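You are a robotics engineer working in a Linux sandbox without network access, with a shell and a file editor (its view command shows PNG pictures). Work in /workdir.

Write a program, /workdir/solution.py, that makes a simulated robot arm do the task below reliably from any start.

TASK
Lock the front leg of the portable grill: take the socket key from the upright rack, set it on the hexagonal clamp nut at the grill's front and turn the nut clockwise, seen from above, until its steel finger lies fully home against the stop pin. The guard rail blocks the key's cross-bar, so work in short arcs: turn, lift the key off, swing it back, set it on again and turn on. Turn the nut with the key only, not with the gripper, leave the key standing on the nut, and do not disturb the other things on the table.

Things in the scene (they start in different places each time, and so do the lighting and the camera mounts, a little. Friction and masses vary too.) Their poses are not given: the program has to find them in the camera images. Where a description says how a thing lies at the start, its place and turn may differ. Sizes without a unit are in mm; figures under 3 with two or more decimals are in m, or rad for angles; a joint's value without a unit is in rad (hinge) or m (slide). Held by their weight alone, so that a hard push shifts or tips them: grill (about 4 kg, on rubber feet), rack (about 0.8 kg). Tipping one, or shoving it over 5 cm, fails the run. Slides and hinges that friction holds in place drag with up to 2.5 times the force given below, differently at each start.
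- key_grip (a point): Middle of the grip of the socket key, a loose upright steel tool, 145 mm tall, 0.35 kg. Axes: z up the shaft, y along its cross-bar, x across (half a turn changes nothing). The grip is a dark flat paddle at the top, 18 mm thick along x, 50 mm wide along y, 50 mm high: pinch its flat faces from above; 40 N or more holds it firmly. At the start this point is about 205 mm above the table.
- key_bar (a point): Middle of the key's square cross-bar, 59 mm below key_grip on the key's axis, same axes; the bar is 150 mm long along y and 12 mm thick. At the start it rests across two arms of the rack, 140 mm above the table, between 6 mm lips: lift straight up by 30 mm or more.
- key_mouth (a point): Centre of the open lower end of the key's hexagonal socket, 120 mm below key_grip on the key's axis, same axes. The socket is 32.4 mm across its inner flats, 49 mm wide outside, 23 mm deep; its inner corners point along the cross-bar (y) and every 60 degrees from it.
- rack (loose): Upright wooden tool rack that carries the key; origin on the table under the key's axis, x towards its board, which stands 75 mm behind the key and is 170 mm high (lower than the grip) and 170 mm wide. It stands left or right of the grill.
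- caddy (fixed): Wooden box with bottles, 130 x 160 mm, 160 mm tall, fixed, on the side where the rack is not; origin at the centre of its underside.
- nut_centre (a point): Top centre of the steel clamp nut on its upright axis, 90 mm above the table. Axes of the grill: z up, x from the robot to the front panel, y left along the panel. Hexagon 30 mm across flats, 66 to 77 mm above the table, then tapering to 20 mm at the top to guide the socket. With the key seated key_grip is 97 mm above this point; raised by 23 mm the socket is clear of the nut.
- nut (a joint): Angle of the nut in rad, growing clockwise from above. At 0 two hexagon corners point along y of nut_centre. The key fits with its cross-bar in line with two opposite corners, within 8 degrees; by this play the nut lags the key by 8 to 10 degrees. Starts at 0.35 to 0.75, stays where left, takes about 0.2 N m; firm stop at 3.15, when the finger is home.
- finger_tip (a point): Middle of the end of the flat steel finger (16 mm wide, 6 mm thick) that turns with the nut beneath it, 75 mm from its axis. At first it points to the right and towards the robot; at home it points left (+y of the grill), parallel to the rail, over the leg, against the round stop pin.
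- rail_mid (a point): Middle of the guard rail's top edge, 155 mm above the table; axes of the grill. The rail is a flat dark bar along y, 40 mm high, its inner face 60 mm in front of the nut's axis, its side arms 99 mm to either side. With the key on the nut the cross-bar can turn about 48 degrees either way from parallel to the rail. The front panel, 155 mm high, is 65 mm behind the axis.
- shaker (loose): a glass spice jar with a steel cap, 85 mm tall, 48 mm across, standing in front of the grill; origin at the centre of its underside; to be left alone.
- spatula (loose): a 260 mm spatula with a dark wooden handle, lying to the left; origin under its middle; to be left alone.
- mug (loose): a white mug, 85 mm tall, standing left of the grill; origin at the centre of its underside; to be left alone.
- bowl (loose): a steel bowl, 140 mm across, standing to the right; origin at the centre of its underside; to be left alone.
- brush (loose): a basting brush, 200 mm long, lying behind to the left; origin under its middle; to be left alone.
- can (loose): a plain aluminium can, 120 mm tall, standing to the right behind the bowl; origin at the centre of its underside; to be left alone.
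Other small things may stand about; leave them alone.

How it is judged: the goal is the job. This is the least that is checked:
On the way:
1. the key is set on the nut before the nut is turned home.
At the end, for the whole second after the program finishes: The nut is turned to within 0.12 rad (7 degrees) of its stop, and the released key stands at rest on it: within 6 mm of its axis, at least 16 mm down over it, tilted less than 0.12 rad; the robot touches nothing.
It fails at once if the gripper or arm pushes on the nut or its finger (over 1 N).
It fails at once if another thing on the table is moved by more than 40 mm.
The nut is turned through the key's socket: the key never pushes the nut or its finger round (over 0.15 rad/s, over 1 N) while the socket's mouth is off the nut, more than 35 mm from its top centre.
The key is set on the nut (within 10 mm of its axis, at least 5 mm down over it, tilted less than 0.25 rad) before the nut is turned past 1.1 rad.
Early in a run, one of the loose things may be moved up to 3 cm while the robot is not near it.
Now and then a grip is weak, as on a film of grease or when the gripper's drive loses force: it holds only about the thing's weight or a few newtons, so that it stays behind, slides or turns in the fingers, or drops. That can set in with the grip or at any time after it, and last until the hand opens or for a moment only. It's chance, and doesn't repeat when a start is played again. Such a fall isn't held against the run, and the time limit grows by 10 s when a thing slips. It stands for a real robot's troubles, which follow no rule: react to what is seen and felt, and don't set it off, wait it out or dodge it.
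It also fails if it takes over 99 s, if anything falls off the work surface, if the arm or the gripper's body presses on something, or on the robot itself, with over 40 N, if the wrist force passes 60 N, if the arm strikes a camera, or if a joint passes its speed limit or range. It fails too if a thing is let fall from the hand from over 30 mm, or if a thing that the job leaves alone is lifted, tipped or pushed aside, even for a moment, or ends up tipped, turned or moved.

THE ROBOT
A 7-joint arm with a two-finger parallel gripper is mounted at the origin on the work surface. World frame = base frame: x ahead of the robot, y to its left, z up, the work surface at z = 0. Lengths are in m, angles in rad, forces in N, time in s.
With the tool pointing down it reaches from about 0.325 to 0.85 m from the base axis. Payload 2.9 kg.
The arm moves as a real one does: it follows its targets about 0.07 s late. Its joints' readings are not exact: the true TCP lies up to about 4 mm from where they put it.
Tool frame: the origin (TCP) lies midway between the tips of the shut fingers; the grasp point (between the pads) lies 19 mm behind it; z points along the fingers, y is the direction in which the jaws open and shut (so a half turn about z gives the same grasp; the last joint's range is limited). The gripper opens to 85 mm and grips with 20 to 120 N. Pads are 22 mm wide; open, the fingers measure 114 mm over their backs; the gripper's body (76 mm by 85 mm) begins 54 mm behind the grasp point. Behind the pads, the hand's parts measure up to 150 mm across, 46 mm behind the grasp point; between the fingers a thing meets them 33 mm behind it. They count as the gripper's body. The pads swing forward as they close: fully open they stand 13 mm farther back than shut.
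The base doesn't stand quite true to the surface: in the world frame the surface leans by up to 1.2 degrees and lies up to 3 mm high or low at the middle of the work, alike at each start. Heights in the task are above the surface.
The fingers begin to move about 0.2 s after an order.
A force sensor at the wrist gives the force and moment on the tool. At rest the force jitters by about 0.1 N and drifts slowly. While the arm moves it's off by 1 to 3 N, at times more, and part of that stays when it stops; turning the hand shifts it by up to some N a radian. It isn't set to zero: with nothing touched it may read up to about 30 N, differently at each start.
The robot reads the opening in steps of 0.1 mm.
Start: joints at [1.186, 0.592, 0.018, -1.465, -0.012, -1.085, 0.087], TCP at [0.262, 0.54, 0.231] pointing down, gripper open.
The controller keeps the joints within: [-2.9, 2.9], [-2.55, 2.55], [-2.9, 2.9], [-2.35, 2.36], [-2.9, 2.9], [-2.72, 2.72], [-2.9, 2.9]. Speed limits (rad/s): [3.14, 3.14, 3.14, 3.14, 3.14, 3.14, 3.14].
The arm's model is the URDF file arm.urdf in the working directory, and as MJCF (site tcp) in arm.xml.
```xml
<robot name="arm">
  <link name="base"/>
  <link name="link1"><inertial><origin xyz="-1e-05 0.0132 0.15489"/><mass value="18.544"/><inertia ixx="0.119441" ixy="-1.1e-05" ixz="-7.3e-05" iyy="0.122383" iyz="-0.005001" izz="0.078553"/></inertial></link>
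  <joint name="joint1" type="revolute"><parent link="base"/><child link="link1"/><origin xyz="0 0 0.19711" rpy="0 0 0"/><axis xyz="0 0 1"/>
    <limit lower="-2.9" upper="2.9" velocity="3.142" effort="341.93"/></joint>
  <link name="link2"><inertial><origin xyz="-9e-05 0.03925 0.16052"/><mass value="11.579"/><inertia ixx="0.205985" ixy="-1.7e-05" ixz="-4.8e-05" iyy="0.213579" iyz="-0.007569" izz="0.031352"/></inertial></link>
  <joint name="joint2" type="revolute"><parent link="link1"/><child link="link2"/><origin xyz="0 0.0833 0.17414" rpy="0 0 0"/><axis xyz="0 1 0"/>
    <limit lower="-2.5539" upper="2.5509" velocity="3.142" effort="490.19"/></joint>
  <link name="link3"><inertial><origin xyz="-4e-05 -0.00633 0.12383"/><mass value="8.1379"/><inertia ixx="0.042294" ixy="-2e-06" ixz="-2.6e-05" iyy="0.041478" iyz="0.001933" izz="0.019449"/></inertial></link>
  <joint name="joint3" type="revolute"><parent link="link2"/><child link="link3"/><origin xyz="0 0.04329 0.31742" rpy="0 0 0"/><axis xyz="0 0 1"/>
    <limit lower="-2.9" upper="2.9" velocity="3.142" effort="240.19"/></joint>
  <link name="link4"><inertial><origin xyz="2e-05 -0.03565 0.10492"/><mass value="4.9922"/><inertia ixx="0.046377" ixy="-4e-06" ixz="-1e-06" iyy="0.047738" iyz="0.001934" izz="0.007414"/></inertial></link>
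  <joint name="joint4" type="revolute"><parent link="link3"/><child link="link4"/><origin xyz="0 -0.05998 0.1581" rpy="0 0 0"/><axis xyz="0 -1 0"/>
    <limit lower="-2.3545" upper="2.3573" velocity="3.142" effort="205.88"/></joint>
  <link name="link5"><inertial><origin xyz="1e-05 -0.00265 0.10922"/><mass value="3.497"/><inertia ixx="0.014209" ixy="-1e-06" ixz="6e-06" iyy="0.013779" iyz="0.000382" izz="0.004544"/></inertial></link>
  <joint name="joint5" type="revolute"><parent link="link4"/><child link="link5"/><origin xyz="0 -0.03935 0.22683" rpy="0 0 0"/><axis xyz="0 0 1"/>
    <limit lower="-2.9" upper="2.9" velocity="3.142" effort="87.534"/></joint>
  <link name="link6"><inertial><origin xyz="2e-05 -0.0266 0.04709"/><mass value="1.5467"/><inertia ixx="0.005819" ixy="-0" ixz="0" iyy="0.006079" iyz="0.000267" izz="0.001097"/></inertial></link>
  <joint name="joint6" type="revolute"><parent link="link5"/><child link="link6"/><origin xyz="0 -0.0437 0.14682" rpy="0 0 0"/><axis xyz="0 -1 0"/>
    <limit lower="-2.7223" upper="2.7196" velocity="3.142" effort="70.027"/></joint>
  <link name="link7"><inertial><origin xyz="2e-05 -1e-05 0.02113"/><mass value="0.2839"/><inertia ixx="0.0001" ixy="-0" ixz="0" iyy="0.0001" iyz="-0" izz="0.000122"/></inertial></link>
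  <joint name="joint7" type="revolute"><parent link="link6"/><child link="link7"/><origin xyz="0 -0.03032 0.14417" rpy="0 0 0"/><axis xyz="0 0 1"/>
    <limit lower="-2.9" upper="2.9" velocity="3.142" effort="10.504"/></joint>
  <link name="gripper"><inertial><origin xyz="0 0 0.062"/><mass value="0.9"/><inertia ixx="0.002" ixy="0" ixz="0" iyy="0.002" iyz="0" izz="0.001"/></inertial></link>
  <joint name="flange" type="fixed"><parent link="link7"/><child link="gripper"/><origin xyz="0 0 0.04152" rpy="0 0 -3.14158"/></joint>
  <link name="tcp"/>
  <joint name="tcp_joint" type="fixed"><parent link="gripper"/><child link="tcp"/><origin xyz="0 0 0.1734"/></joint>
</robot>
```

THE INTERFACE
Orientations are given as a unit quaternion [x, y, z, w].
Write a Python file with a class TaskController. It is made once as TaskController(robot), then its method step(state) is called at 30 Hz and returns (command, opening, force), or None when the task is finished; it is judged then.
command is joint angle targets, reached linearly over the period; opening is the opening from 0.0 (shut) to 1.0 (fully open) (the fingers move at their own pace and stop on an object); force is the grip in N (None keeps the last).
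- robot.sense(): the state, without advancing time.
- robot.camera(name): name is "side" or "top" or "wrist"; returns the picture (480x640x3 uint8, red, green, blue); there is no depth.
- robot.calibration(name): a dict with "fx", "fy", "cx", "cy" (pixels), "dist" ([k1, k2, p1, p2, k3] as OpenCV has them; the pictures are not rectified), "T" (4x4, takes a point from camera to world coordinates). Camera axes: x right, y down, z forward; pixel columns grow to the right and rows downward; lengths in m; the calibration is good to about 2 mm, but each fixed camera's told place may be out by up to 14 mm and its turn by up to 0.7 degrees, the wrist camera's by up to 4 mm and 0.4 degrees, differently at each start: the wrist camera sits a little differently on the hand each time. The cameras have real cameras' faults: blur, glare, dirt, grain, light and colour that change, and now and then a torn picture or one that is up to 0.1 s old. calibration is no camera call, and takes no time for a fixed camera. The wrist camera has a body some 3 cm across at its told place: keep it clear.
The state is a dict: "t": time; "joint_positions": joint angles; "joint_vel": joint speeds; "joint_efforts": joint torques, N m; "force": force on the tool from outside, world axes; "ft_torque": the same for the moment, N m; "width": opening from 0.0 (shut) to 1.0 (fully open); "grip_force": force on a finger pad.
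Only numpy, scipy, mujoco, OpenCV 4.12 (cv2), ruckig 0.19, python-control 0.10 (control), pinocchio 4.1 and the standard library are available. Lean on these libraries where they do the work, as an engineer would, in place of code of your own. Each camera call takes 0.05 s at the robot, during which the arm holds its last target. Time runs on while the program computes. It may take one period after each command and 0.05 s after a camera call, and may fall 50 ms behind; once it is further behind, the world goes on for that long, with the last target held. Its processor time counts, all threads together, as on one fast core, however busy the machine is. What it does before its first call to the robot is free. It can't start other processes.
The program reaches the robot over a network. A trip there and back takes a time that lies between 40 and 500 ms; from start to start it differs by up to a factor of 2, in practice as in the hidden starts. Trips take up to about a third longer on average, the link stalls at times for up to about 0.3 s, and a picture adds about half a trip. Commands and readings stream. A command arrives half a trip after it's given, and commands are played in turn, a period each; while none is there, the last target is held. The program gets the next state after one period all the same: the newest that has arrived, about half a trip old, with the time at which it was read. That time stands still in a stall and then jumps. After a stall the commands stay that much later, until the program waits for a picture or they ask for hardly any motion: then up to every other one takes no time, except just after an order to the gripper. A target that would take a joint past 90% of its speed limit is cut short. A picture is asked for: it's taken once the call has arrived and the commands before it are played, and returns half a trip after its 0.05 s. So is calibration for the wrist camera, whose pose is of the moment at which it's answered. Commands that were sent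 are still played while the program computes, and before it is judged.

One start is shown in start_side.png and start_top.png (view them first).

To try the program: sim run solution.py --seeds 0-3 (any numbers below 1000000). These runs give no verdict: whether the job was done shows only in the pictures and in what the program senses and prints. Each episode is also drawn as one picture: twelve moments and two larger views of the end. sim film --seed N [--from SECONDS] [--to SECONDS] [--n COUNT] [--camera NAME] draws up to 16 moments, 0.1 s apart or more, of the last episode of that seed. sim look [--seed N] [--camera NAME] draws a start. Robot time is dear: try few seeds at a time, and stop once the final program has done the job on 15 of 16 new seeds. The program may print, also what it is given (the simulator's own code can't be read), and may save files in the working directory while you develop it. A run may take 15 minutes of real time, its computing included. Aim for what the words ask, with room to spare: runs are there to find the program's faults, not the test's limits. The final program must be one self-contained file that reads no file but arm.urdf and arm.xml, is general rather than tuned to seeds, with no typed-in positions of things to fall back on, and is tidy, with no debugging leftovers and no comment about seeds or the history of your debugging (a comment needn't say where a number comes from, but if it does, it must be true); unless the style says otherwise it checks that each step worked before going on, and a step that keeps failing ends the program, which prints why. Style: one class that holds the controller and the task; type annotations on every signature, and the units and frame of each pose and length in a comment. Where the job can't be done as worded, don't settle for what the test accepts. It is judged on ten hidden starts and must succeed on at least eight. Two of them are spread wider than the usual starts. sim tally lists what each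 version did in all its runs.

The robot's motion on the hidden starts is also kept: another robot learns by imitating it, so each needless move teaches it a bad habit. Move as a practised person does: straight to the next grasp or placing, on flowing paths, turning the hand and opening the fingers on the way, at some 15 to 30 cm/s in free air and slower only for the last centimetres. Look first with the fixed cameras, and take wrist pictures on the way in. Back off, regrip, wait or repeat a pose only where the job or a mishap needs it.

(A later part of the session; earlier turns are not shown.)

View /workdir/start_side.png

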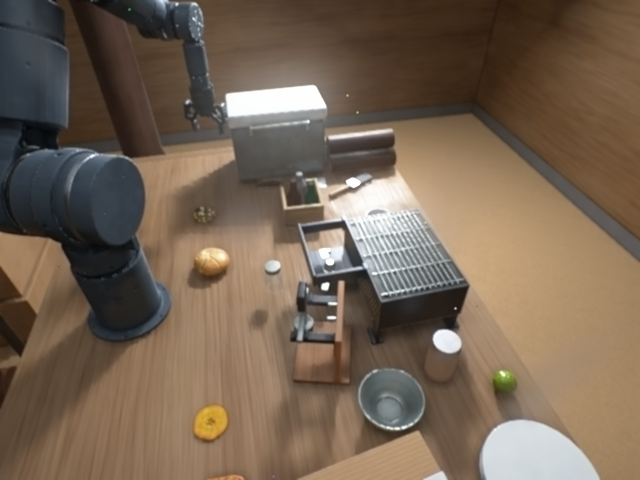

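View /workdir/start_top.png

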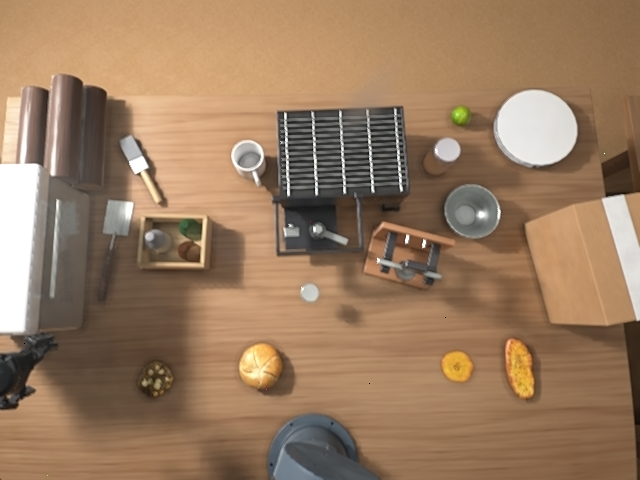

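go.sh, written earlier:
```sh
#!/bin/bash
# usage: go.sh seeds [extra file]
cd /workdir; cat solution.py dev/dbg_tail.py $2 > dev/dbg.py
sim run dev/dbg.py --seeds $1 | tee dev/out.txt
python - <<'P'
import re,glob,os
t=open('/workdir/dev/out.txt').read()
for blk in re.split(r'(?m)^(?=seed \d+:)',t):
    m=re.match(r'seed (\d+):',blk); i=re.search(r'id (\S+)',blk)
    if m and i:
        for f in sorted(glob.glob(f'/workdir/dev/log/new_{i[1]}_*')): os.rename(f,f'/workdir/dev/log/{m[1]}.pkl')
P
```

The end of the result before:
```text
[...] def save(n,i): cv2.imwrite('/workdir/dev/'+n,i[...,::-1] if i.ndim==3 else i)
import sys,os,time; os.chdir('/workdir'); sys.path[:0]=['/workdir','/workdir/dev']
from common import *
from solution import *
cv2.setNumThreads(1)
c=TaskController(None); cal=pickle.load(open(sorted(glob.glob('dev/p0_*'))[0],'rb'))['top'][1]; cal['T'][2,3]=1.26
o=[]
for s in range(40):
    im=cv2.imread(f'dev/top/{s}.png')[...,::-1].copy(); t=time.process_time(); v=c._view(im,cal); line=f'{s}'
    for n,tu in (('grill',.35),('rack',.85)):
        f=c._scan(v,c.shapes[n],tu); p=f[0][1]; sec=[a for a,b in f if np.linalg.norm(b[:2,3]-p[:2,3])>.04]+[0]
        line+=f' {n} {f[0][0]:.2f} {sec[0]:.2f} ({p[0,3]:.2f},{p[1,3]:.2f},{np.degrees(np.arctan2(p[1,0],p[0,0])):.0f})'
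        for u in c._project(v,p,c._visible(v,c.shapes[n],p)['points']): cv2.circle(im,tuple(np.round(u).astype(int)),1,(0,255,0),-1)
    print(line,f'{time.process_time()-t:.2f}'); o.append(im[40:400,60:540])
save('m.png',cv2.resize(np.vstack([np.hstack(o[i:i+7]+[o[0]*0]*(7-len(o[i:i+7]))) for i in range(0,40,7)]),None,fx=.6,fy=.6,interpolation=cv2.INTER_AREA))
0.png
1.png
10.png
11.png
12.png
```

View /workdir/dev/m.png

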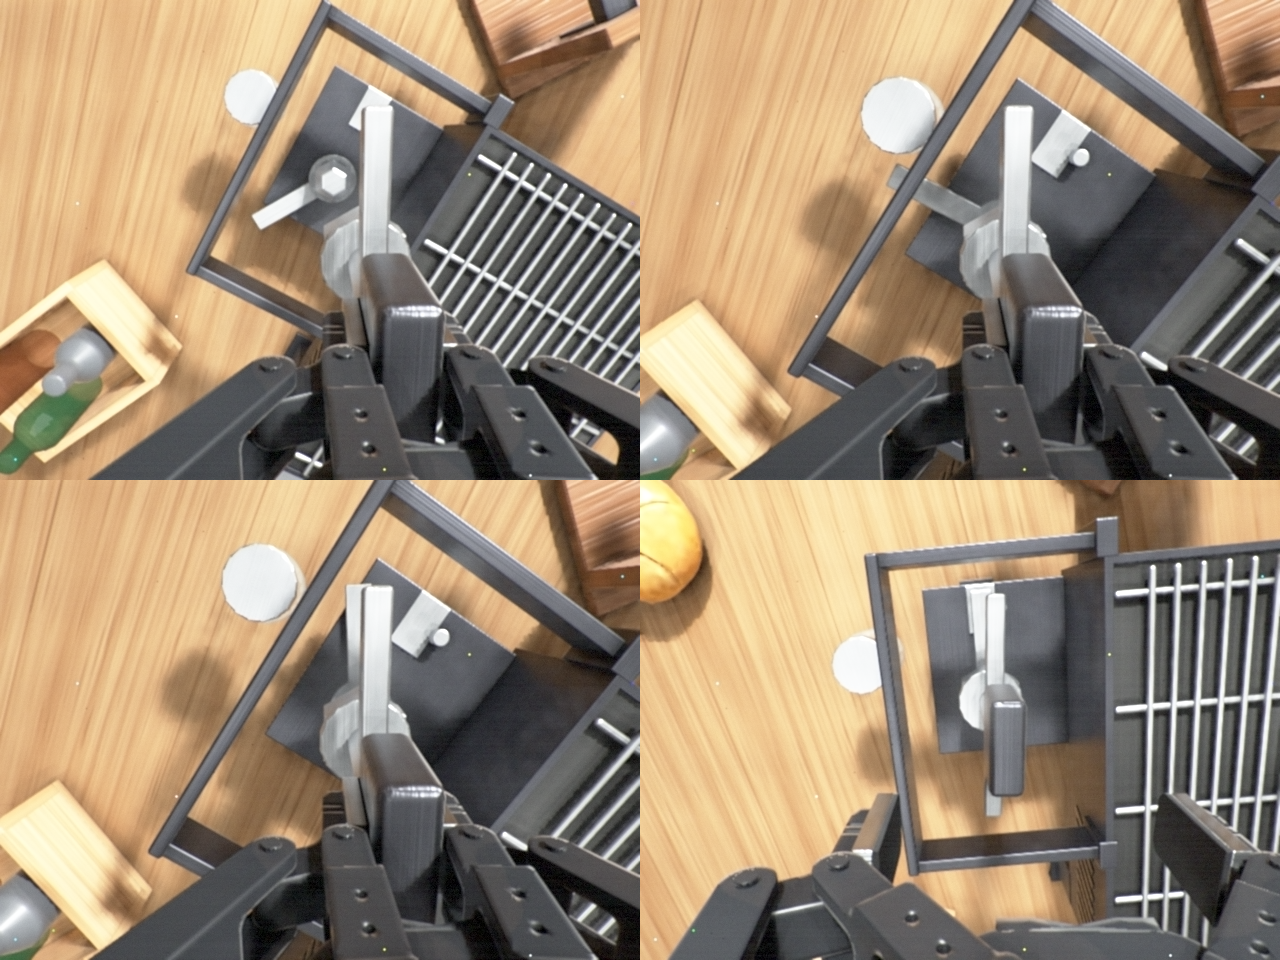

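```bash
cd /workdir; grep -n "range" arm.xml | head -8; cat dev/thr.py; PYTHONPATH=dev python - <<'E'
from ed import *
rep('''        rack, rack_match = self._fit(view, shape, self._search(view, shape, rack, grid)[1],
                                     (0.006, 0.03), (8, 5, 3))
        key, match = self._fit(view, self.shapes["key"], rack @ self._shift(z=IN_RACK), (0.003, 0.01), (4, 2, 2))
        if min(match, rack_match) < 0.45:
            return None
''','''        rack, match = self._fit(view, shape, self._search(view, shape, rack, grid)[1], (0.006, 0.03), (8, 5, 3))
        if not self._convincing(view, shape, rack, match):
            return None
        key, match = self._fit(view, self.shapes["key"], rack @ self._shift(z=IN_RACK), (0.003, 0.01), (4, 2, 2))
        if not self._convincing(view, self.shapes["key"], key, match):
            return None
''')
rep('''        if match < 0.5:
            return None
        if not self.seat_felt or''','''        if not self._convincing(view, shape, pose, match, cover):
            return None
        if not self.seat_felt or''')
rep('''        if match < 0.45:
            return None
        self._find_finger''','''        if not self._convincing(view, shape, key, match):
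            return None
        self._find_finger''')
rep('''    @staticmethod
    def _nearest_edges(''','''    def _convincing(self, view: View, shape: Shape, pose: Array, match: float,
                    cover: Sequence[tuple[Shape, Array]] = ()) -> bool:
        """Whether a fit shows the thing itself: clutter also has near edges, but they run any way."""
        score = self._search(view, shape, pose, self._grid(), cover)[0]
        return score > 0.4 and score + match > 1.0

    @staticmethod
    def _nearest_edges(''')
rep('''(SEAT_FORCE if low else JAM_FORCE) or self._empty()''','''(SEAT_FORCE if low else JAM_FORCE) or not self._pinching()''')
rep('''        if self._empty() or met > near + 0.003:  # the next try feels its way from above this height
''','''        if not self._pinching() or met > near + 0.003:  # the next try feels its way from above here
''')
rep('''"""Whether the socket has met its seat or an obstacle."""''','''"""Whether the socket has met its seat or an obstacle, or the key is leaving the pads."""''')
rep('''            self.joints = self._solve(pose, self.joints)
            yield
''','''            self.joints = self._solve(pose, self.joints)
            if np.any(abs(self.joints) > self.model.jnt_range[:, 1] - 0.03):
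                raise RuntimeError("the move would take a joint out of its range")
            yield
''')
done()
E
```

```text
5:      <joint name="joint1" axis="0 0 1" range="-2.9 2.9" armature="8.77"/>
8:        <joint name="joint2" axis="0 1 0" range="-2.5539 2.5509" armature="25.7"/>
11:          <joint name="joint3" axis="0 0 1" range="-2.9 2.9" armature="4.81"/>
14:            <joint name="joint4" axis="0 -1 0" range="-2.3545 2.3573" armature="4.63"/>
17:              <joint name="joint5" axis="0 0 1" range="-2.9 2.9" armature="0.949"/>
20:                <joint name="joint6" axis="0 -1 0" range="-2.7223 2.7196" armature="0.903"/>
23:                  <joint name="joint7" axis="0 0 1" range="-2.9 2.9" armature="0.0408"/>
import sys,os,time; os.chdir('/workdir'); sys.path[:0]=['/workdir','/workdir/dev']
from common import *
from solution import *
np.set_printoptions(precision=2)
c=TaskController(None); R={}
def sc(v,sh,p,cov=()):
    o=c._visible(v,sh,p,cov); return c._edge_scores(v,o,p[None]).mean() if len(o['points'])>9 else 0
for s in range(19):
    L=pickle.load(open(f'dev/log/{s}.pkl','rb')); seen=set()
    for i,n,p,mt,px,st,T in L['fits']:
        ph_open=L['pics'][i][2]['width']>.9
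        if n not in('rack','grill','key') or (n=='key' and not ph_open) or (n,ph_open,i>4) in seen: continue
        seen.add((n,ph_open,i>4))
        v=c._view(L['pics'][i][1],{**L['cal']['wrist'],'T':T},1.8,OPEN_HAND if ph_open else SHUT_HAND); sh=c.shapes[n]
        cov=[] if ph_open else [(c.shapes['key_blur'],fk(L['pics'][i][2]['joint_positions'])@c.grasp)]
        R.setdefault((n,'true'),[]).append((mt,sc(v,sh,p,cov)))
        for w in (c._shift(yaw=1.2),c._shift(yaw=np.pi/2),c._shift(x=-.11),c._shift(y=.1),c._shift(yaw=np.pi,x=.03 if n!='key' else .07)):
            r=.06 if n!='key' else .012
            q=c._search(v,sh,p@w,c._grid(x=(r,.004),y=(r,.004)),cov)[1]; q,m_=c._fit(v,sh,q,(.006,.03),(8,5,3) if n=='rack' else (8,5,3,2),cov)
            if np.linalg.norm(c._vector(p,q)[:3])>.01 or np.linalg.norm(c._vector(p,q)[3:])>.3: R.setdefault((n,'false'),[]).append((m_,sc(v,sh,q,cov)))
for k,v in sorted(R.items()):
    v=np.array(v); print(k,len(v),'match',np.percentile(v[:,0],[0,10,50,90,100]),'score',np.percentile(v[:,1],[0,10,50,90,100]))
patched
```

```bash
cd /workdir; sed -i 's/^def sc(v,sh,p,cov=()):/def sc(v,sh,p,cov=()):\n    return c._search(v,sh,p,c._grid(),cov)[0]/' dev/thr.py; cat >> dev/thr.py <<'E'
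for k,v in sorted(R.items()):
    v=np.array(v); print(k,'accepted',((v[:,1]>.4)&(v.sum(1)>1.0)).sum(),'of',len(v),'sum',v.sum(1).min().round(2),v.sum(1).max().round(2))
E
python dev/thr.py; python dev/ttop.py | awk '{print $1,$9}' | tr '\n' ' '
```

```text
('grill', 'false') 210 match [0.16 0.26 0.41 0.51 0.61] score [0.   0.07 0.23 0.38 0.5 ]
('grill', 'true') 42 match [0.74 0.79 0.87 0.91 0.93] score [0.57 0.63 0.71 0.8  0.82]
('key', 'false') 175 match [0.12 0.2  0.29 0.5  0.77] score [-0.09 -0.02  0.11  0.3   0.46]
('key', 'true') 35 match [0.6  0.66 0.77 0.89 0.94] score [0.56 0.6  0.67 0.71 0.72]
('rack', 'false') 95 match [0.14 0.22 0.33 0.52 0.65] score [-0.03  0.03  0.15  0.35  0.41]
('rack', 'true') 19 match [0.66 0.67 0.74 0.85 0.91] score [0.55 0.56 0.64 0.68 0.68]
('grill', 'false') accepted 3 of 210 sum 0.21 1.08
('grill', 'true') accepted 42 of 42 sum 1.32 1.75
('key', 'false') accepted 2 of 175 sum 0.09 1.2
('key', 'true') accepted 35 of 35 sum 1.22 1.67
('rack', 'false') accepted 1 of 95 sum 0.15 1.06
('rack', 'true') accepted 19 of 19 sum 1.22 1.59
0 (0.28,-0.33,-10) 1 (0.58,-0.23,15) 2 (0.37,-0.32,-26) 3 (0.31,-0.30,-26) 4 (0.40,-0.36,-26) 5 (0.37,0.24,7) 6 (0.29,0.37,3) 7 (0.46,-0.25,5) 8 (0.46,0.23,-15) 9 (0.52,-0.03,2) 10 (0.32,-0.36,-15) 11 (0.61,0.17,-42) 12 (0.29,-0.33,-42) 13 (0.61,-0.23,16) 14 (0.38,0.23,8) 15 (0.35,0.23,18) 16 (0.45,-0.23,26) 17 (0.38,0.39,11) 18 (0.54,0.26,-8) 19 (0.58,0.31,-19) 20 (0.54,0.23,2) 21 (0.49,0.22,-18) 22 (0.40,0.25,7) 23 (0.33,-0.34,-23) 24 (0.49,-0.33,-0) 25 (0.40,-0.37,-10) 26 (0.44,0.22,-5) 27 (0.41,-0.37,-18) 28 (0.49,-0.26,10) 29 (0.28,-0.33,-16) 30 (0.54,0.27,-15) 31 (0.21,-0.31,-31) 32 (0.41,0.24,23) 33 (0.51,-0.33,13) 34 (0.54,0.22,-23) 35 (0.51,0.19,-5) 36 (0.36,-0.25,6) 37 (0.38,-0.25,-21) 38 (0.56,0.20,-28) 39 (0.36,0.30,8)
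```

```bash
cd /workdir; PYTHONPATH=dev python - <<'E'
from ed import *
between('''        grills, racks = [], []
''','''        self.lens = self.robot''','''        grills, racks = [], []               # each a score and a pose
        for name in ("top", "side", "top"):
            view = self._view(self.robot.camera(name), self.robot.calibration(name))
            grills += self._scan(view, self.shapes["grill"], 0.45)
            racks += self._scan(view, self.shapes["rack"], 1.1)
            score, self.grill = max(grills, key=itemgetter(0))
            likely = sorted((rack for rack in racks if self._off_grill(rack[1])), key=itemgetter(0), reverse=True)
            if score > 0.45 and likely and likely[0][0] > 0.35:
                break
        if score < 0.3:
            raise RuntimeError("the fixed cameras do not show the grill")
''')
rep('''        for _, rack in racks:
            if all(np.linalg.norm(rack[:2, 3] - other[:2, 3]) > 0.05 for other in places + [self.grill]):
''','''        for _, rack in likely:
            if all(np.linalg.norm(rack[:2, 3] - other[:2, 3]) > 0.05 for other in places):
''')
rep('''    def _stands_on_nut(self''','''    def _off_grill(self, pose: Array) -> bool:
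        """Whether this place is outside the guard rail and the fire box."""
        x, y = self._vector(self.grill, pose)[:2]
        return bool(np.hypot(x, y) > 0.1 and not (0.065 < x < 0.285 and -0.21 < y < 0.09))

    def _stands_on_nut(self''')
rep('''from typing import''','''from operator import itemgetter
from typing import''')
rep('''until: Callable[[], bool] = lambda: False) -> Steps:
        """Hold still for some periods, or until a condition is met."""
        for _ in range(periods):
            if until():''','''until: Optional[Callable[[], bool]] = None) -> Steps:
        """Hold still for some periods, or until a condition is met."""
        for _ in range(periods):
            if until is not None and until():''')
rep('''                yield from self._move([self._on_nut(self._bar_angle(), self._height()) @ self._shift(x=0.01, y=-0.01)])
''','''                on_axis = self._on_nut(self._bar_angle(), self._height())
                yield from self._move([on_axis @ self._shift(x=0.01, y=-0.01)])
''')
rep('''        return across[best[1]] + 0.25 * (before[best] - after[best]) / curvature * (peaks[best] > 0), peaks[best] > 5.0''',
'''        fraction = 0.25 * (before[best] - after[best]) / curvature * (peaks[best] > 0)
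        return across[best[1]] + fraction, peaks[best] > 5.0''')
done()
E
awk 'length>115' solution.py; python - <<'E'
import ast,re
s=open('/workdir/solution.py').read(); t=ast.parse(s)
for n in ast.walk(t):
    if isinstance(n,ast.FunctionDef):
        if n.returns is None or any(a.annotation is None and a.arg!='self' for a in n.args.args): print('anno',n.name)
        if not ast.get_docstring(n): print('doc',n.name)
        if len(re.findall(r'\b'+n.name+r'\b',s))<2: print('unused',n.name)
for c in set(re.findall(r'\b[A-Z_]{3,}\b',s)):
    if len(re.findall(r'\b'+c+r'\b',s))<2: print('const',c)
E
cat > dev/tsur.py <<'E'
import sys,os; os.chdir('/workdir'); sys.path[:0]=['/workdir','/workdir/dev']
from common import *
from solution import *
cal=pickle.load(open(sorted(glob.glob('dev/p0_*'))[0],'rb'))['top'][1]; cal['T'][2,3]=1.26
class R:
    def camera(s,n): s.n+=1; return s.im
    def calibration(s,n): return cal
    def sense(s): return dict(joint_positions=np.zeros(7))
for s in range(40):
    r=R(); r.n=0; r.im=cv2.imread(f'dev/top/{s}.png')[...,::-1].copy(); c=TaskController(r); p=c._survey()[0]
    yaw=np.arctan2(p[1,0],p[0,0]); k=c._reachable(p)
    print(s,r.n,p[:2,3].round(2),round(np.degrees(yaw)),'flip' if k[1,1]<0 else '',round(np.arctan2(p[1,3],p[0,3])-np.arctan2(p[1,1],p[0,1]),2),end=' | ')
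E
python dev/tsur.py
```

```text
patched
doc __init__
unused __init__
const INTER_CUBIC
const TM_CCOEFF_NORMED
0 1 [ 0.28 -0.33] -10  -2.28 | 1 1 [ 0.58 -0.23] 15  -2.21 | 2 1 [ 0.37 -0.32] -26  -1.84 | 3 1 [ 0.31 -0.3 ] -26  -1.89 | 4 1 [ 0.4  -0.36] -26  -1.86 | 5 1 [0.37 0.24] 7  -1.11 | 6 1 [0.29 0.37] 3  -0.72 | 7 1 [ 0.46 -0.25] 5  -2.17 | 8 1 [0.46 0.23] -15  -0.86 | 9 1 [0.37 0.34] 27  -1.3 | 10 1 [ 0.32 -0.36] -15  -2.16 | 11 3 [0.61 0.17] -42  -0.57 | 12 1 [ 0.29 -0.33] -42  -1.69 | 13 1 [ 0.61 -0.23] 15  -2.18 | 14 1 [0.38 0.23] 8  -1.18 | 15 1 [0.35 0.23] 18  -1.3 | 16 1 [ 0.45 -0.23] 26  -2.49 | 17 1 [0.38 0.39] 11  -0.97 | 18 1 [0.54 0.26] -8  -0.98 | 19 1 [0.58 0.31] -19  -0.73 | 20 1 [0.54 0.23] 2  -1.2 | 21 1 [0.49 0.23] -18  -0.83 | 22 1 [0.4  0.25] 7  -1.12 | 23 1 [ 0.33 -0.34] -23  -1.98 | 24 1 [ 0.49 -0.33] 0  -2.16 | 25 1 [ 0.4  -0.37] -10  -2.15 | 26 1 [0.44 0.22] -5  -1.02 | 27 1 [ 0.41 -0.37] -18  -1.99 | 28 1 [ 0.49 -0.26] 10  -2.23 | 29 1 [ 0.28 -0.33] -16  -2.15 | 30 1 [0.54 0.27] -15  -0.85 | 31 1 [ 0.21 -0.31] -31  -2.01 | 32 1 [0.41 0.24] 23  -1.44 | 33 1 [ 0.51 -0.34] 13  -2.38 | 34 1 [0.54 0.22] -23  -0.8 | 35 1 [0.51 0.19] -5  -1.12 | 36 1 [ 0.36 -0.25] 6  -2.29 | 37 1 [ 0.38 -0.25] -21  -1.79 | 38 1 [0.56 0.2 ] -27  -0.75 | 39 1 [0.36 0.3 ] 8  -1.02 |
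```

```bash
cd /workdir; dev/go.sh 16 dev/f2.py; python dev/sum.py 16
```

```text
seed 16: ran (28.38 s, 0.55 s of it while the program computed)
  peaks (forces smoothed over 0.04 s; joint_speed as a share of its limit): {'wrist_N': 11.83, 'joint_speed': 0.45}
  printed:
    id 0.308727
    Done at 26.9 s: the key stands on the nut, at 3.15 rad.
seed 16 drawn, picture: /workdir/pics/film_36_16.png
1 run
16 appr@0.0 grip@4.5 carr@6.2 look@8.6 set_@8.8 turn@12.4[nut24 Fz9/12 S10 T0.29] lift@14.0 look@15.4 set_@15.7 turn@17.5[nut88 Fz-1/5 S8 T0.30] lift@19.1 look@20.5 set_@20.7 turn@22.5[nut147 Fz5/5 S8 T0.84] let_@25.0 @26.6 | w 17.1 17.1 gf 68.0 {'finger': 0.0, 'grill': 0.86, 'key': 0.67, 'pads': 0.92, 'rack': 0.88} [0.0, 0.0, 0.0] end 180.5
```

View /workdir/pics/film_36_16.png

```bash
cd /workdir; python - <<'E'
import pickle,numpy as np
for s in [16,4,8,9,10,11,12,13,14,17]:
    L=pickle.load(open(f'dev/log/{s}.pkl','rb'))
    print(s,[(f[0],round(f[3],2)) for f in L['fits'] if f[1]=='finger'])
E
```

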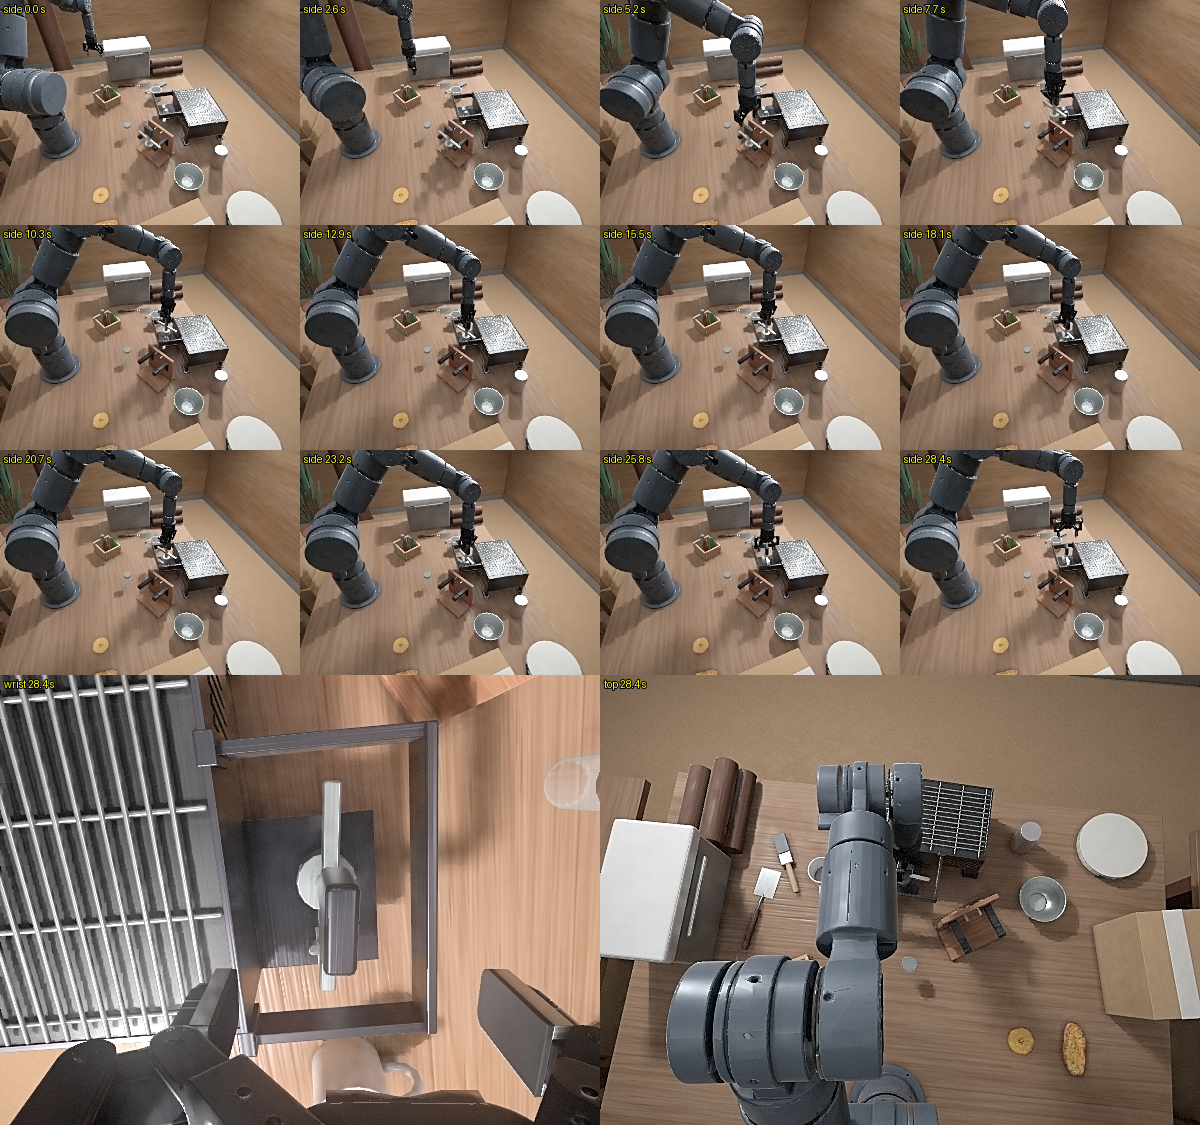

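```text
16 [(3, 1.0), (4, 1.0), (5, 0.0), (6, 0.08)]
4 [(2, 0.96), (3, 0.97), (4, 0.92), (5, 0.0)]
8 [(2, 0.89), (3, 1.0), (4, 0.81), (5, 0.0)]
9 [(2, 0.91), (3, 0.92), (4, 0.89), (5, 0.0)]
10 [(2, 0.95), (3, 0.97), (4, 0.81), (5, 0.0)]
11 [(4, 1.0), (5, 0.87), (6, 0.81), (7, 0.0)]
12 [(2, 1.0), (3, 0.97), (4, 0.88), (5, 0.0)]
13 [(2, 0.98), (3, 1.0), (4, 0.93), (5, 0.0)]
14 [(5, 0.98), (6, 1.0), (8, 1.0), (9, 0.86), (10, 1.0)]
17 [(3, 0.95), (4, 1.0), (6, 0.8), (7, 1.0)]
```

```bash
cd /workdir; PYTHONPATH=dev python - <<'E'
from ed import *
rep('''        # Pose of the key in the tool frame: as intended''','''        self.stop_felt = False               # whether the last stroke ended against the stop
        # Pose of the key in the tool frame: as intended''')
rep('''            if self._stands_on_nut(key) and self.nut > HOME - 0.075:
                print(f"Done at {self.state['t']:.1f} s: the key stands on the nut, at {self.nut:.2f} rad.")
''','''            if self._stands_on_nut(key) and self.stop_felt and self.nut > HOME - 0.075:
                print(f"Done at {self.state['t']:.1f} s: the nut has met its stop and the key stands on it.")
''')
rep('''        bar = self._bar_angle()
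        aligned =''','''        bar, self.stop_felt = self._bar_angle(), False
        aligned =''')
rep('''        return max(torque for _, torque in torques) > drag + STOP_TORQUE or not self._firm()''',
'''        self.stop_felt = max(torque for _, torque in torques) > drag + STOP_TORQUE
        return self.stop_felt or not self._firm()''')
rep('''"""Open the hand, raise it and return the key's pose; on the nut, the finger is seen too."""''','''"""Open the hand, raise it and return the key's pose; the finger is measured too if it shows."""''')
done()
E
. dev/t.sh; t 19 "[('_turn',3,12,25,0.26)]"
```

```text
patched
seed 19: ran (30.64 s, 0.61 s of it while the program computed)
  peaks (forces smoothed over 0.04 s; joint_speed as a share of its limit): {'wrist_N': 12.12, 'joint_speed': 0.45}
    Done at 29.1 s: the nut has met its stop and the key stands on it.
19 appr@0.0 grip@3.0 carr@4.9 look@7.4 set_@7.6 turn@11.1[nut29 Fz10/15 S8 T0.50] lift@12.7 look@14.1 set_@14.3 turn@16.2[nut86 Fz-1/1 S8 T0.49] lift@17.8 look@19.2 set_@19.4 turn@21.4[nut145 Fz0/1 S5 T0.41] let_@22.1 grip@23.3 turn@25.3[nut155 Fz-3/2 S7 T0.75] let_@27.3 @28.8 | w 17.1 17.4 gf 50.0 {'finger': 0.89, 'grill': 0.81, 'key': 0.77, 'pads': 0.81, 'rack': 0.8} [-0.6, -0.6, -0.6] end 179.8
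```

```bash
cd /workdir; md5sum solution.py; sim run solution.py --seeds 100-103 | tee dev/final1.txt; sim tally | tail -2
```

```text
4241a0712cd764805b2850fc2cebfb51  solution.py
seed 100: ran (28.73 s, 0.42 s of it while the program computed)
  peaks (forces smoothed over 0.04 s; joint_speed as a share of its limit): {'wrist_N': 12.84, 'joint_speed': 0.45}
  printed:
    Done at 27.1 s: the nut has met its stop and the key stands on it.
seed 101: ran (30.8 s, 0.55 s of it while the program computed)
  peaks (forces smoothed over 0.04 s; joint_speed as a share of its limit): {'wrist_N': 14.71, 'joint_speed': 0.45}
  printed:
    Done at 29.3 s: the nut has met its stop and the key stands on it.
seed 102: ran (28.91 s, 0.45 s of it while the program computed)
  peaks (forces smoothed over 0.04 s; joint_speed as a share of its limit): {'wrist_N': 18.87, 'joint_speed': 0.45}
  printed:
    Done at 27.4 s: the nut has met its stop and the key stands on it.
seed 103: ran (28.01 s, 0.49 s of it while the program computed)
  peaks (forces smoothed over 0.04 s; joint_speed as a share of its limit): {'wrist_N': 17.65, 'joint_speed': 0.45}
  printed:
    Done at 26.5 s: the nut has met its stop and the key stands on it.
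seed 100 drawn, picture: /workdir/pics/film_41_100.png
seed 101 drawn, picture: /workdir/pics/film_41_101.png
seed 102 drawn, picture: /workdir/pics/film_41_102.png
seed 103 drawn, picture: /workdir/pics/film_41_103.png
4 run
version 25, dev/dbg.py: 1 runs, on seeds 19; peak wrist force 12 N, highest fall 0 mm, largest shift of a thing to be left alone 0 mm
version 26, solution.py as it stands: 4 runs, on seeds 100-103; peak wrist force 19 N, highest fall 0 mm, largest shift of a thing to be left alone 0 mm
```

```bash
cd /workdir; sim run solution.py --seeds 104-107 | tee dev/final2.txt | grep -v "drawn\|printed"; sim tally | tail -1; cat > dev/ends.py <<'E'
import cv2,glob,sys,numpy as np,os
o=[]
for s in sys.argv[1:]:
    f=sorted(glob.glob(f'/workdir/pics/film_*_{s}.png'),key=os.path.getmtime)[-1]; a=cv2.imread(f)[675:,:600][20:400,110:490].copy()
    a=cv2.resize(a,None,fx=1.25,fy=1.25,interpolation=cv2.INTER_CUBIC); cv2.putText(a,s,(5,30),0,1,(0,255,255),2); o.append(a)
while len(o)%4: o.append(o[0]*0)
cv2.imwrite('/workdir/dev/m.png',np.vstack([np.hstack(o[i:i+4]) for i in range(0,len(o),4)]))
E
python dev/ends.py $(seq 100 107)
```

View /workdir/dev/m.png

```text
seed 104: ran (27.68 s, 0.48 s of it while the program computed)
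  peaks (forces smoothed over 0.04 s; joint_speed as a share of its limit): {'wrist_N': 17.56, 'joint_speed': 0.45}
    Done at 26.1 s: the nut has met its stop and the key stands on it.
seed 105: ran (28.76 s, 0.39 s of it while the program computed)
  peaks (forces smoothed over 0.04 s; joint_speed as a share of its limit): {'wrist_N': 14.37, 'joint_speed': 0.45}
    Done at 27.3 s: the nut has met its stop and the key stands on it.
seed 106: ran (28.02 s, 0.44 s of it while the program computed)
  peaks (forces smoothed over 0.04 s; joint_speed as a share of its limit): {'wrist_N': 12.78, 'joint_speed': 0.45}
    Done at 26.5 s: the nut has met its stop and the key stands on it.
seed 107: ran (31.37 s, 0.56 s of it while the program computed)
  peaks (forces smoothed over 0.04 s; joint_speed as a share of its limit): {'wrist_N': 13.27, 'joint_speed': 0.45}
    Done at 29.9 s: the nut has met its stop and the key stands on it.
4 run
version 26, solution.py as it stands: 8 runs, on seeds 100-107; peak wrist force 19 N, highest fall 0 mm, largest shift of a thing to be left alone 0 mm
```

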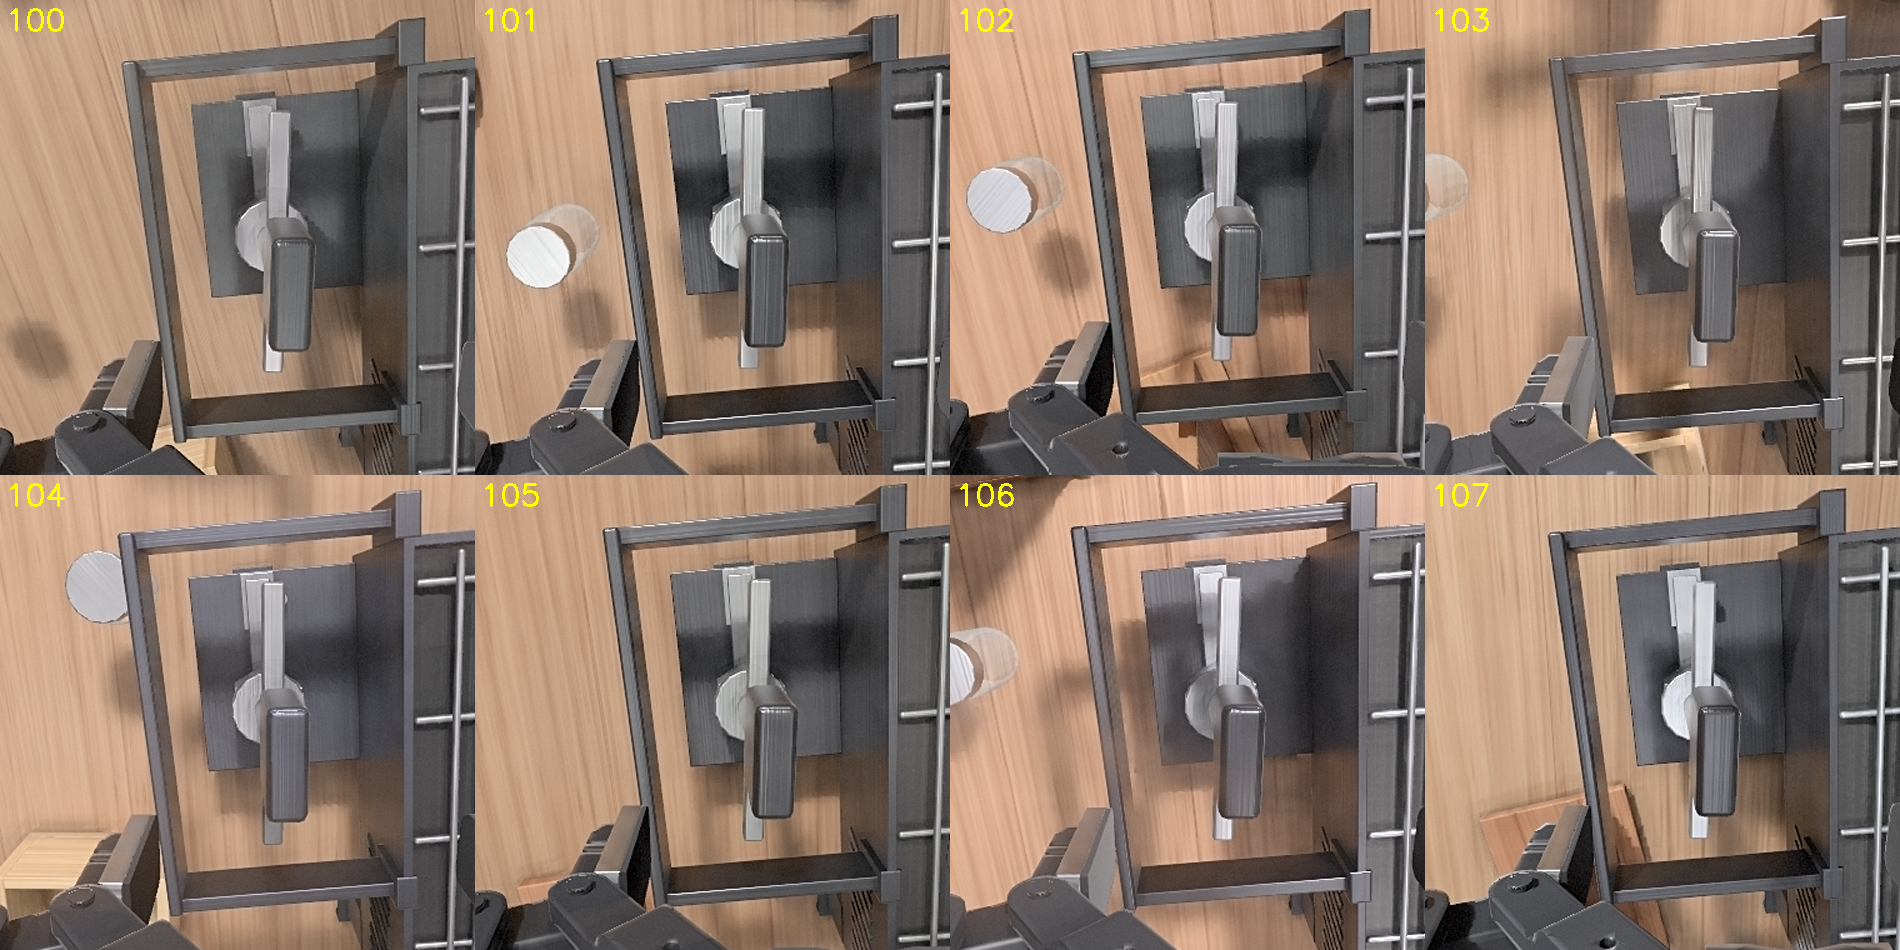

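```bash
cd /workdir; sim run solution.py --seeds 108-111 | tee dev/final3.txt | grep -v "drawn\|printed"; sim tally | tail -1
```

```text
seed 108: ran (29.33 s, 0.49 s of it while the program computed)
  peaks (forces smoothed over 0.04 s; joint_speed as a share of its limit): {'wrist_N': 12.15, 'joint_speed': 0.45}
    Done at 27.9 s: the nut has met its stop and the key stands on it.
seed 109: ran (27.17 s, 0.47 s of it while the program computed)
  peaks (forces smoothed over 0.04 s; joint_speed as a share of its limit): {'wrist_N': 27.34, 'joint_speed': 0.45}
    Done at 25.7 s: the nut has met its stop and the key stands on it.
seed 110: ran (28.14 s, 0.5 s of it while the program computed)
  peaks (forces smoothed over 0.04 s; joint_speed as a share of its limit): {'wrist_N': 14.78, 'joint_speed': 0.46}
    Done at 26.6 s: the nut has met its stop and the key stands on it.
seed 111: ran (26.36 s, 0.47 s of it while the program computed)
  peaks (forces smoothed over 0.04 s; joint_speed as a share of its limit): {'wrist_N': 11.47, 'joint_speed': 0.45}
    Done at 24.8 s: the nut has met its stop and the key stands on it.
4 run
version 26, solution.py as it stands: 12 runs, on seeds 100-111; peak wrist force 27 N, highest fall 0 mm, largest shift of a thing to be left alone 0 mm
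```

```bash
cd /workdir; sim run solution.py --seeds 112-115 | tee dev/final4.txt | grep -v "drawn\|printed"; sim tally | tail -1; python dev/ends.py $(seq 108 115); md5sum solution.py
```

View /workdir/dev/m.png

```text
seed 112: ran (26.98 s, 0.48 s of it while the program computed)
  peaks (forces smoothed over 0.04 s; joint_speed as a share of its limit): {'wrist_N': 12.94, 'joint_speed': 0.45}
    Done at 25.4 s: the nut has met its stop and the key stands on it.
seed 113: ran (36.43 s, 0.57 s of it while the program computed)
  peaks (forces smoothed over 0.04 s; joint_speed as a share of its limit): {'wrist_N': 13.31, 'joint_speed': 0.45}
    Done at 34.9 s: the nut has met its stop and the key stands on it.
seed 114: ran (34.56 s, 0.64 s of it while the program computed)
  peaks (forces smoothed over 0.04 s; joint_speed as a share of its limit): {'wrist_N': 14.61, 'joint_speed': 0.45}
    Done at 33.0 s: the nut has met its stop and the key stands on it.
seed 115: ran (29.75 s, 0.47 s of it while the program computed)
  peaks (forces smoothed over 0.04 s; joint_speed as a share of its limit): {'wrist_N': 14.75, 'joint_speed': 0.45}
    Done at 28.2 s: the nut has met its stop and the key stands on it.
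4 run
version 26, solution.py as it stands: 16 runs, on seeds 100-115; peak wrist force 27 N, highest fall 0 mm, largest shift of a thing to be left alone 0 mm
4241a0712cd764805b2850fc2cebfb51  solution.py
```

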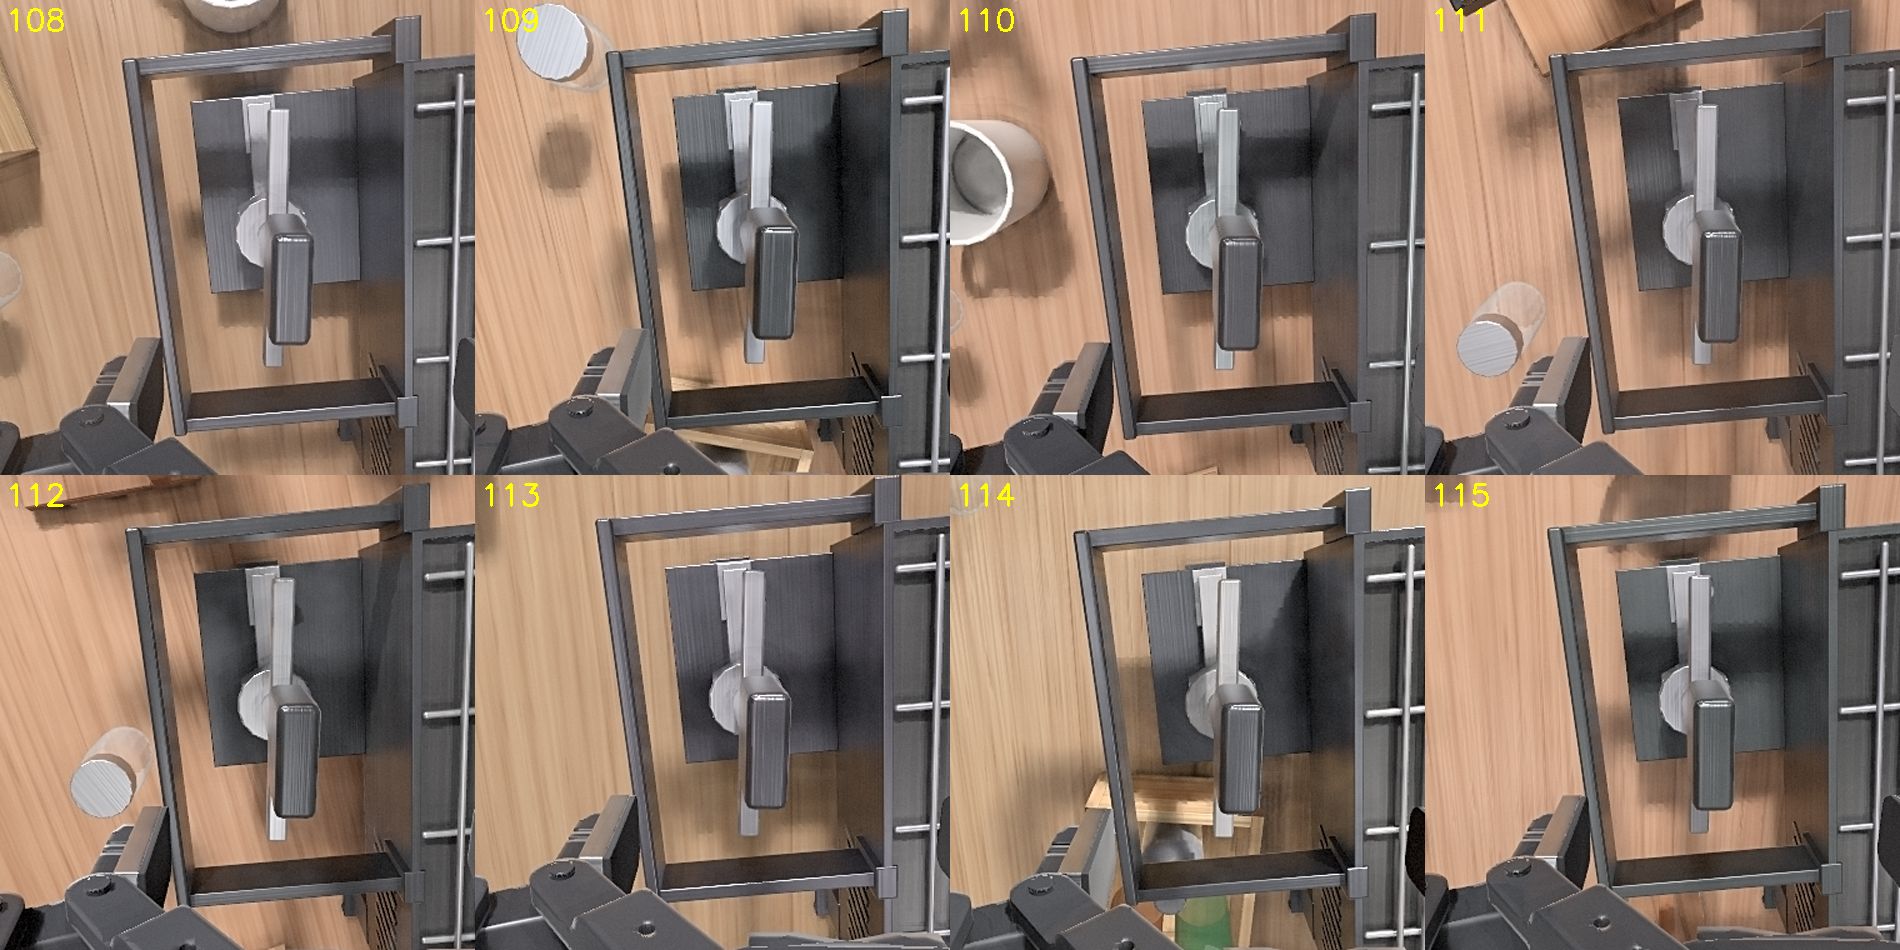

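```bash
cd /workdir; md5sum solution.py; sim tally | tail -1; for s in 113 114; do f=$(sim film --seed $s --camera wrist --from 4 --to 34 --n 16 | sed 's/picture: //'); cp $f dev/w$s.png; done; ls -la dev/w113.png dev/w114.png
```

View /workdir/dev/w113.png

View /workdir/dev/w114.png

```text
4241a0712cd764805b2850fc2cebfb51  solution.py
version 26, solution.py as it stands: 16 runs, on seeds 100-115; peak wrist force 27 N, highest fall 0 mm, largest shift of a thing to be left alone 0 mm
-rw-r--r-- 1 agent agent 1707312 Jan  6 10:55 dev/w113.png
-rw-r--r-- 1 agent agent 1810767 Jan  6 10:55 dev/w114.png
```

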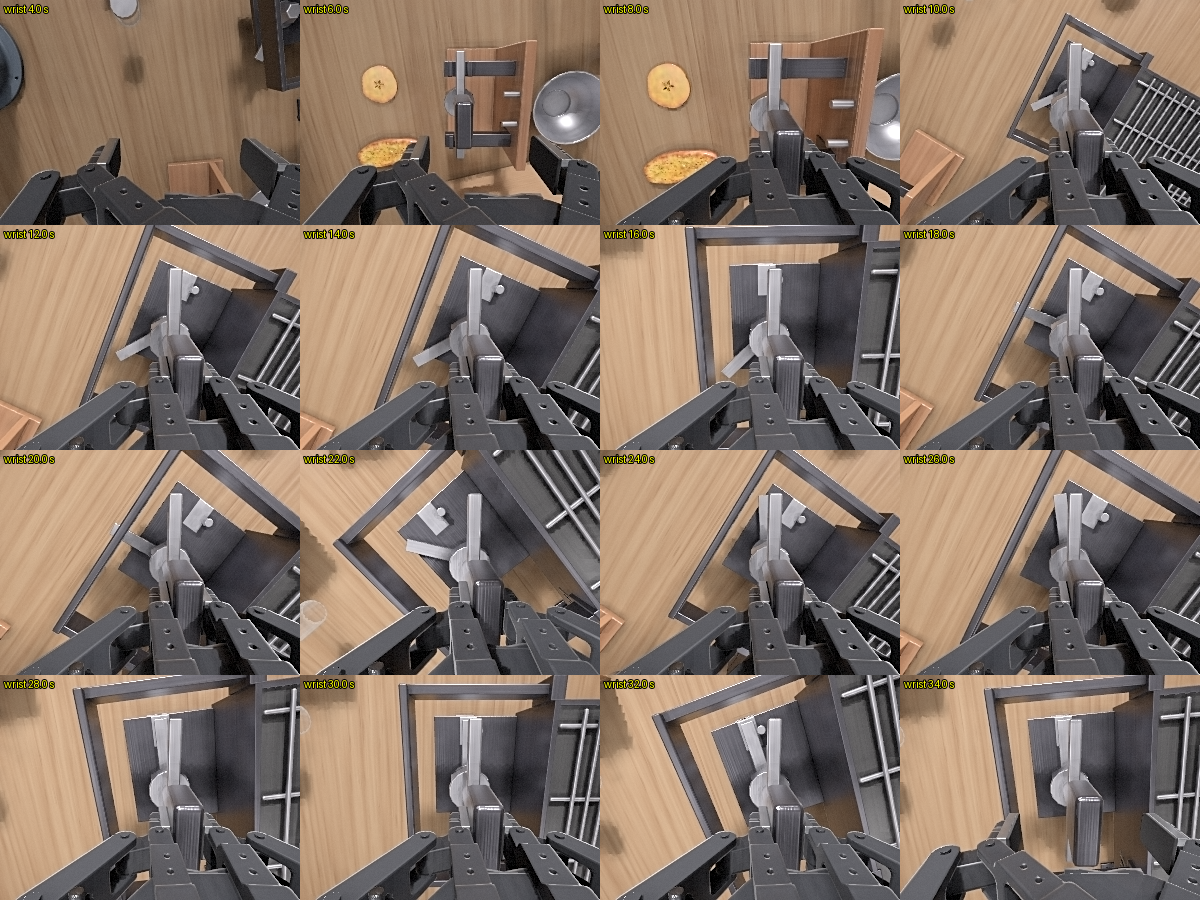

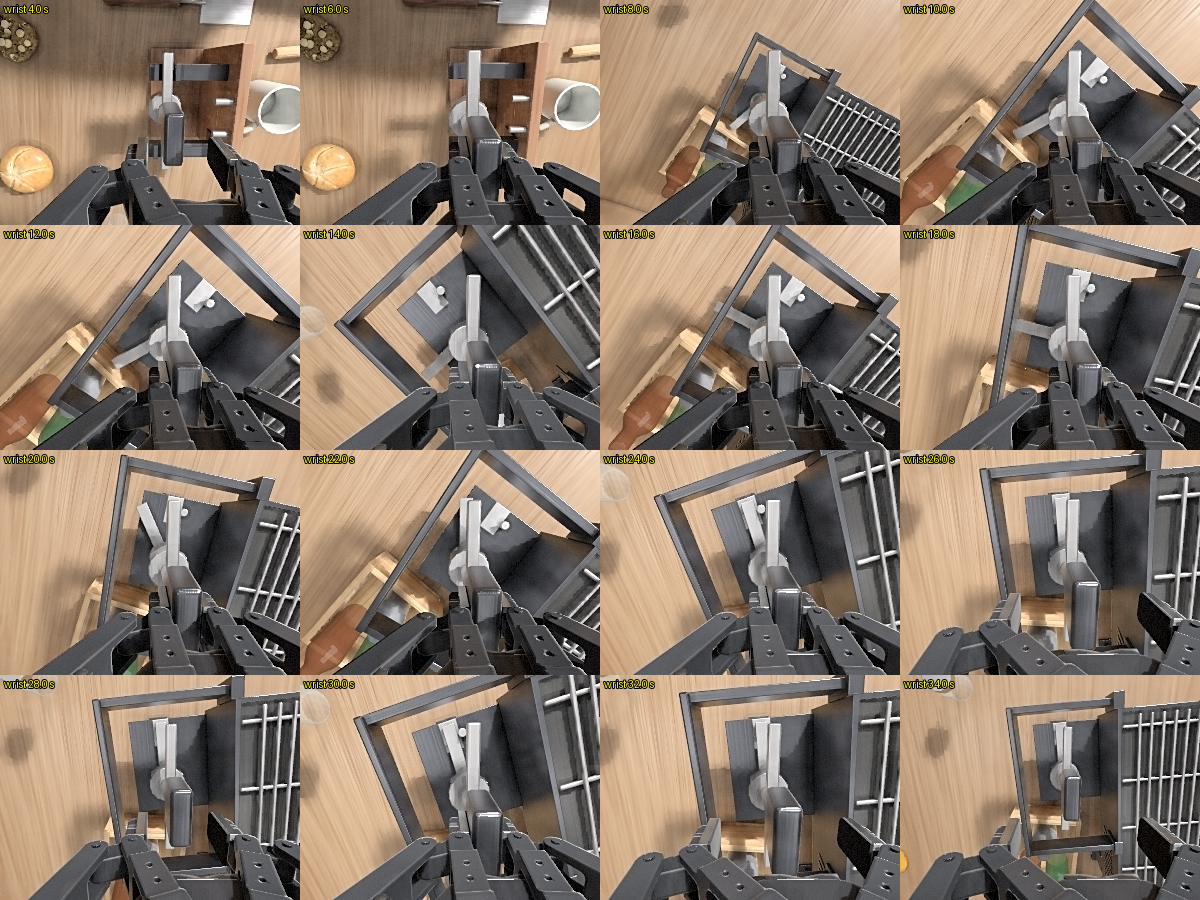

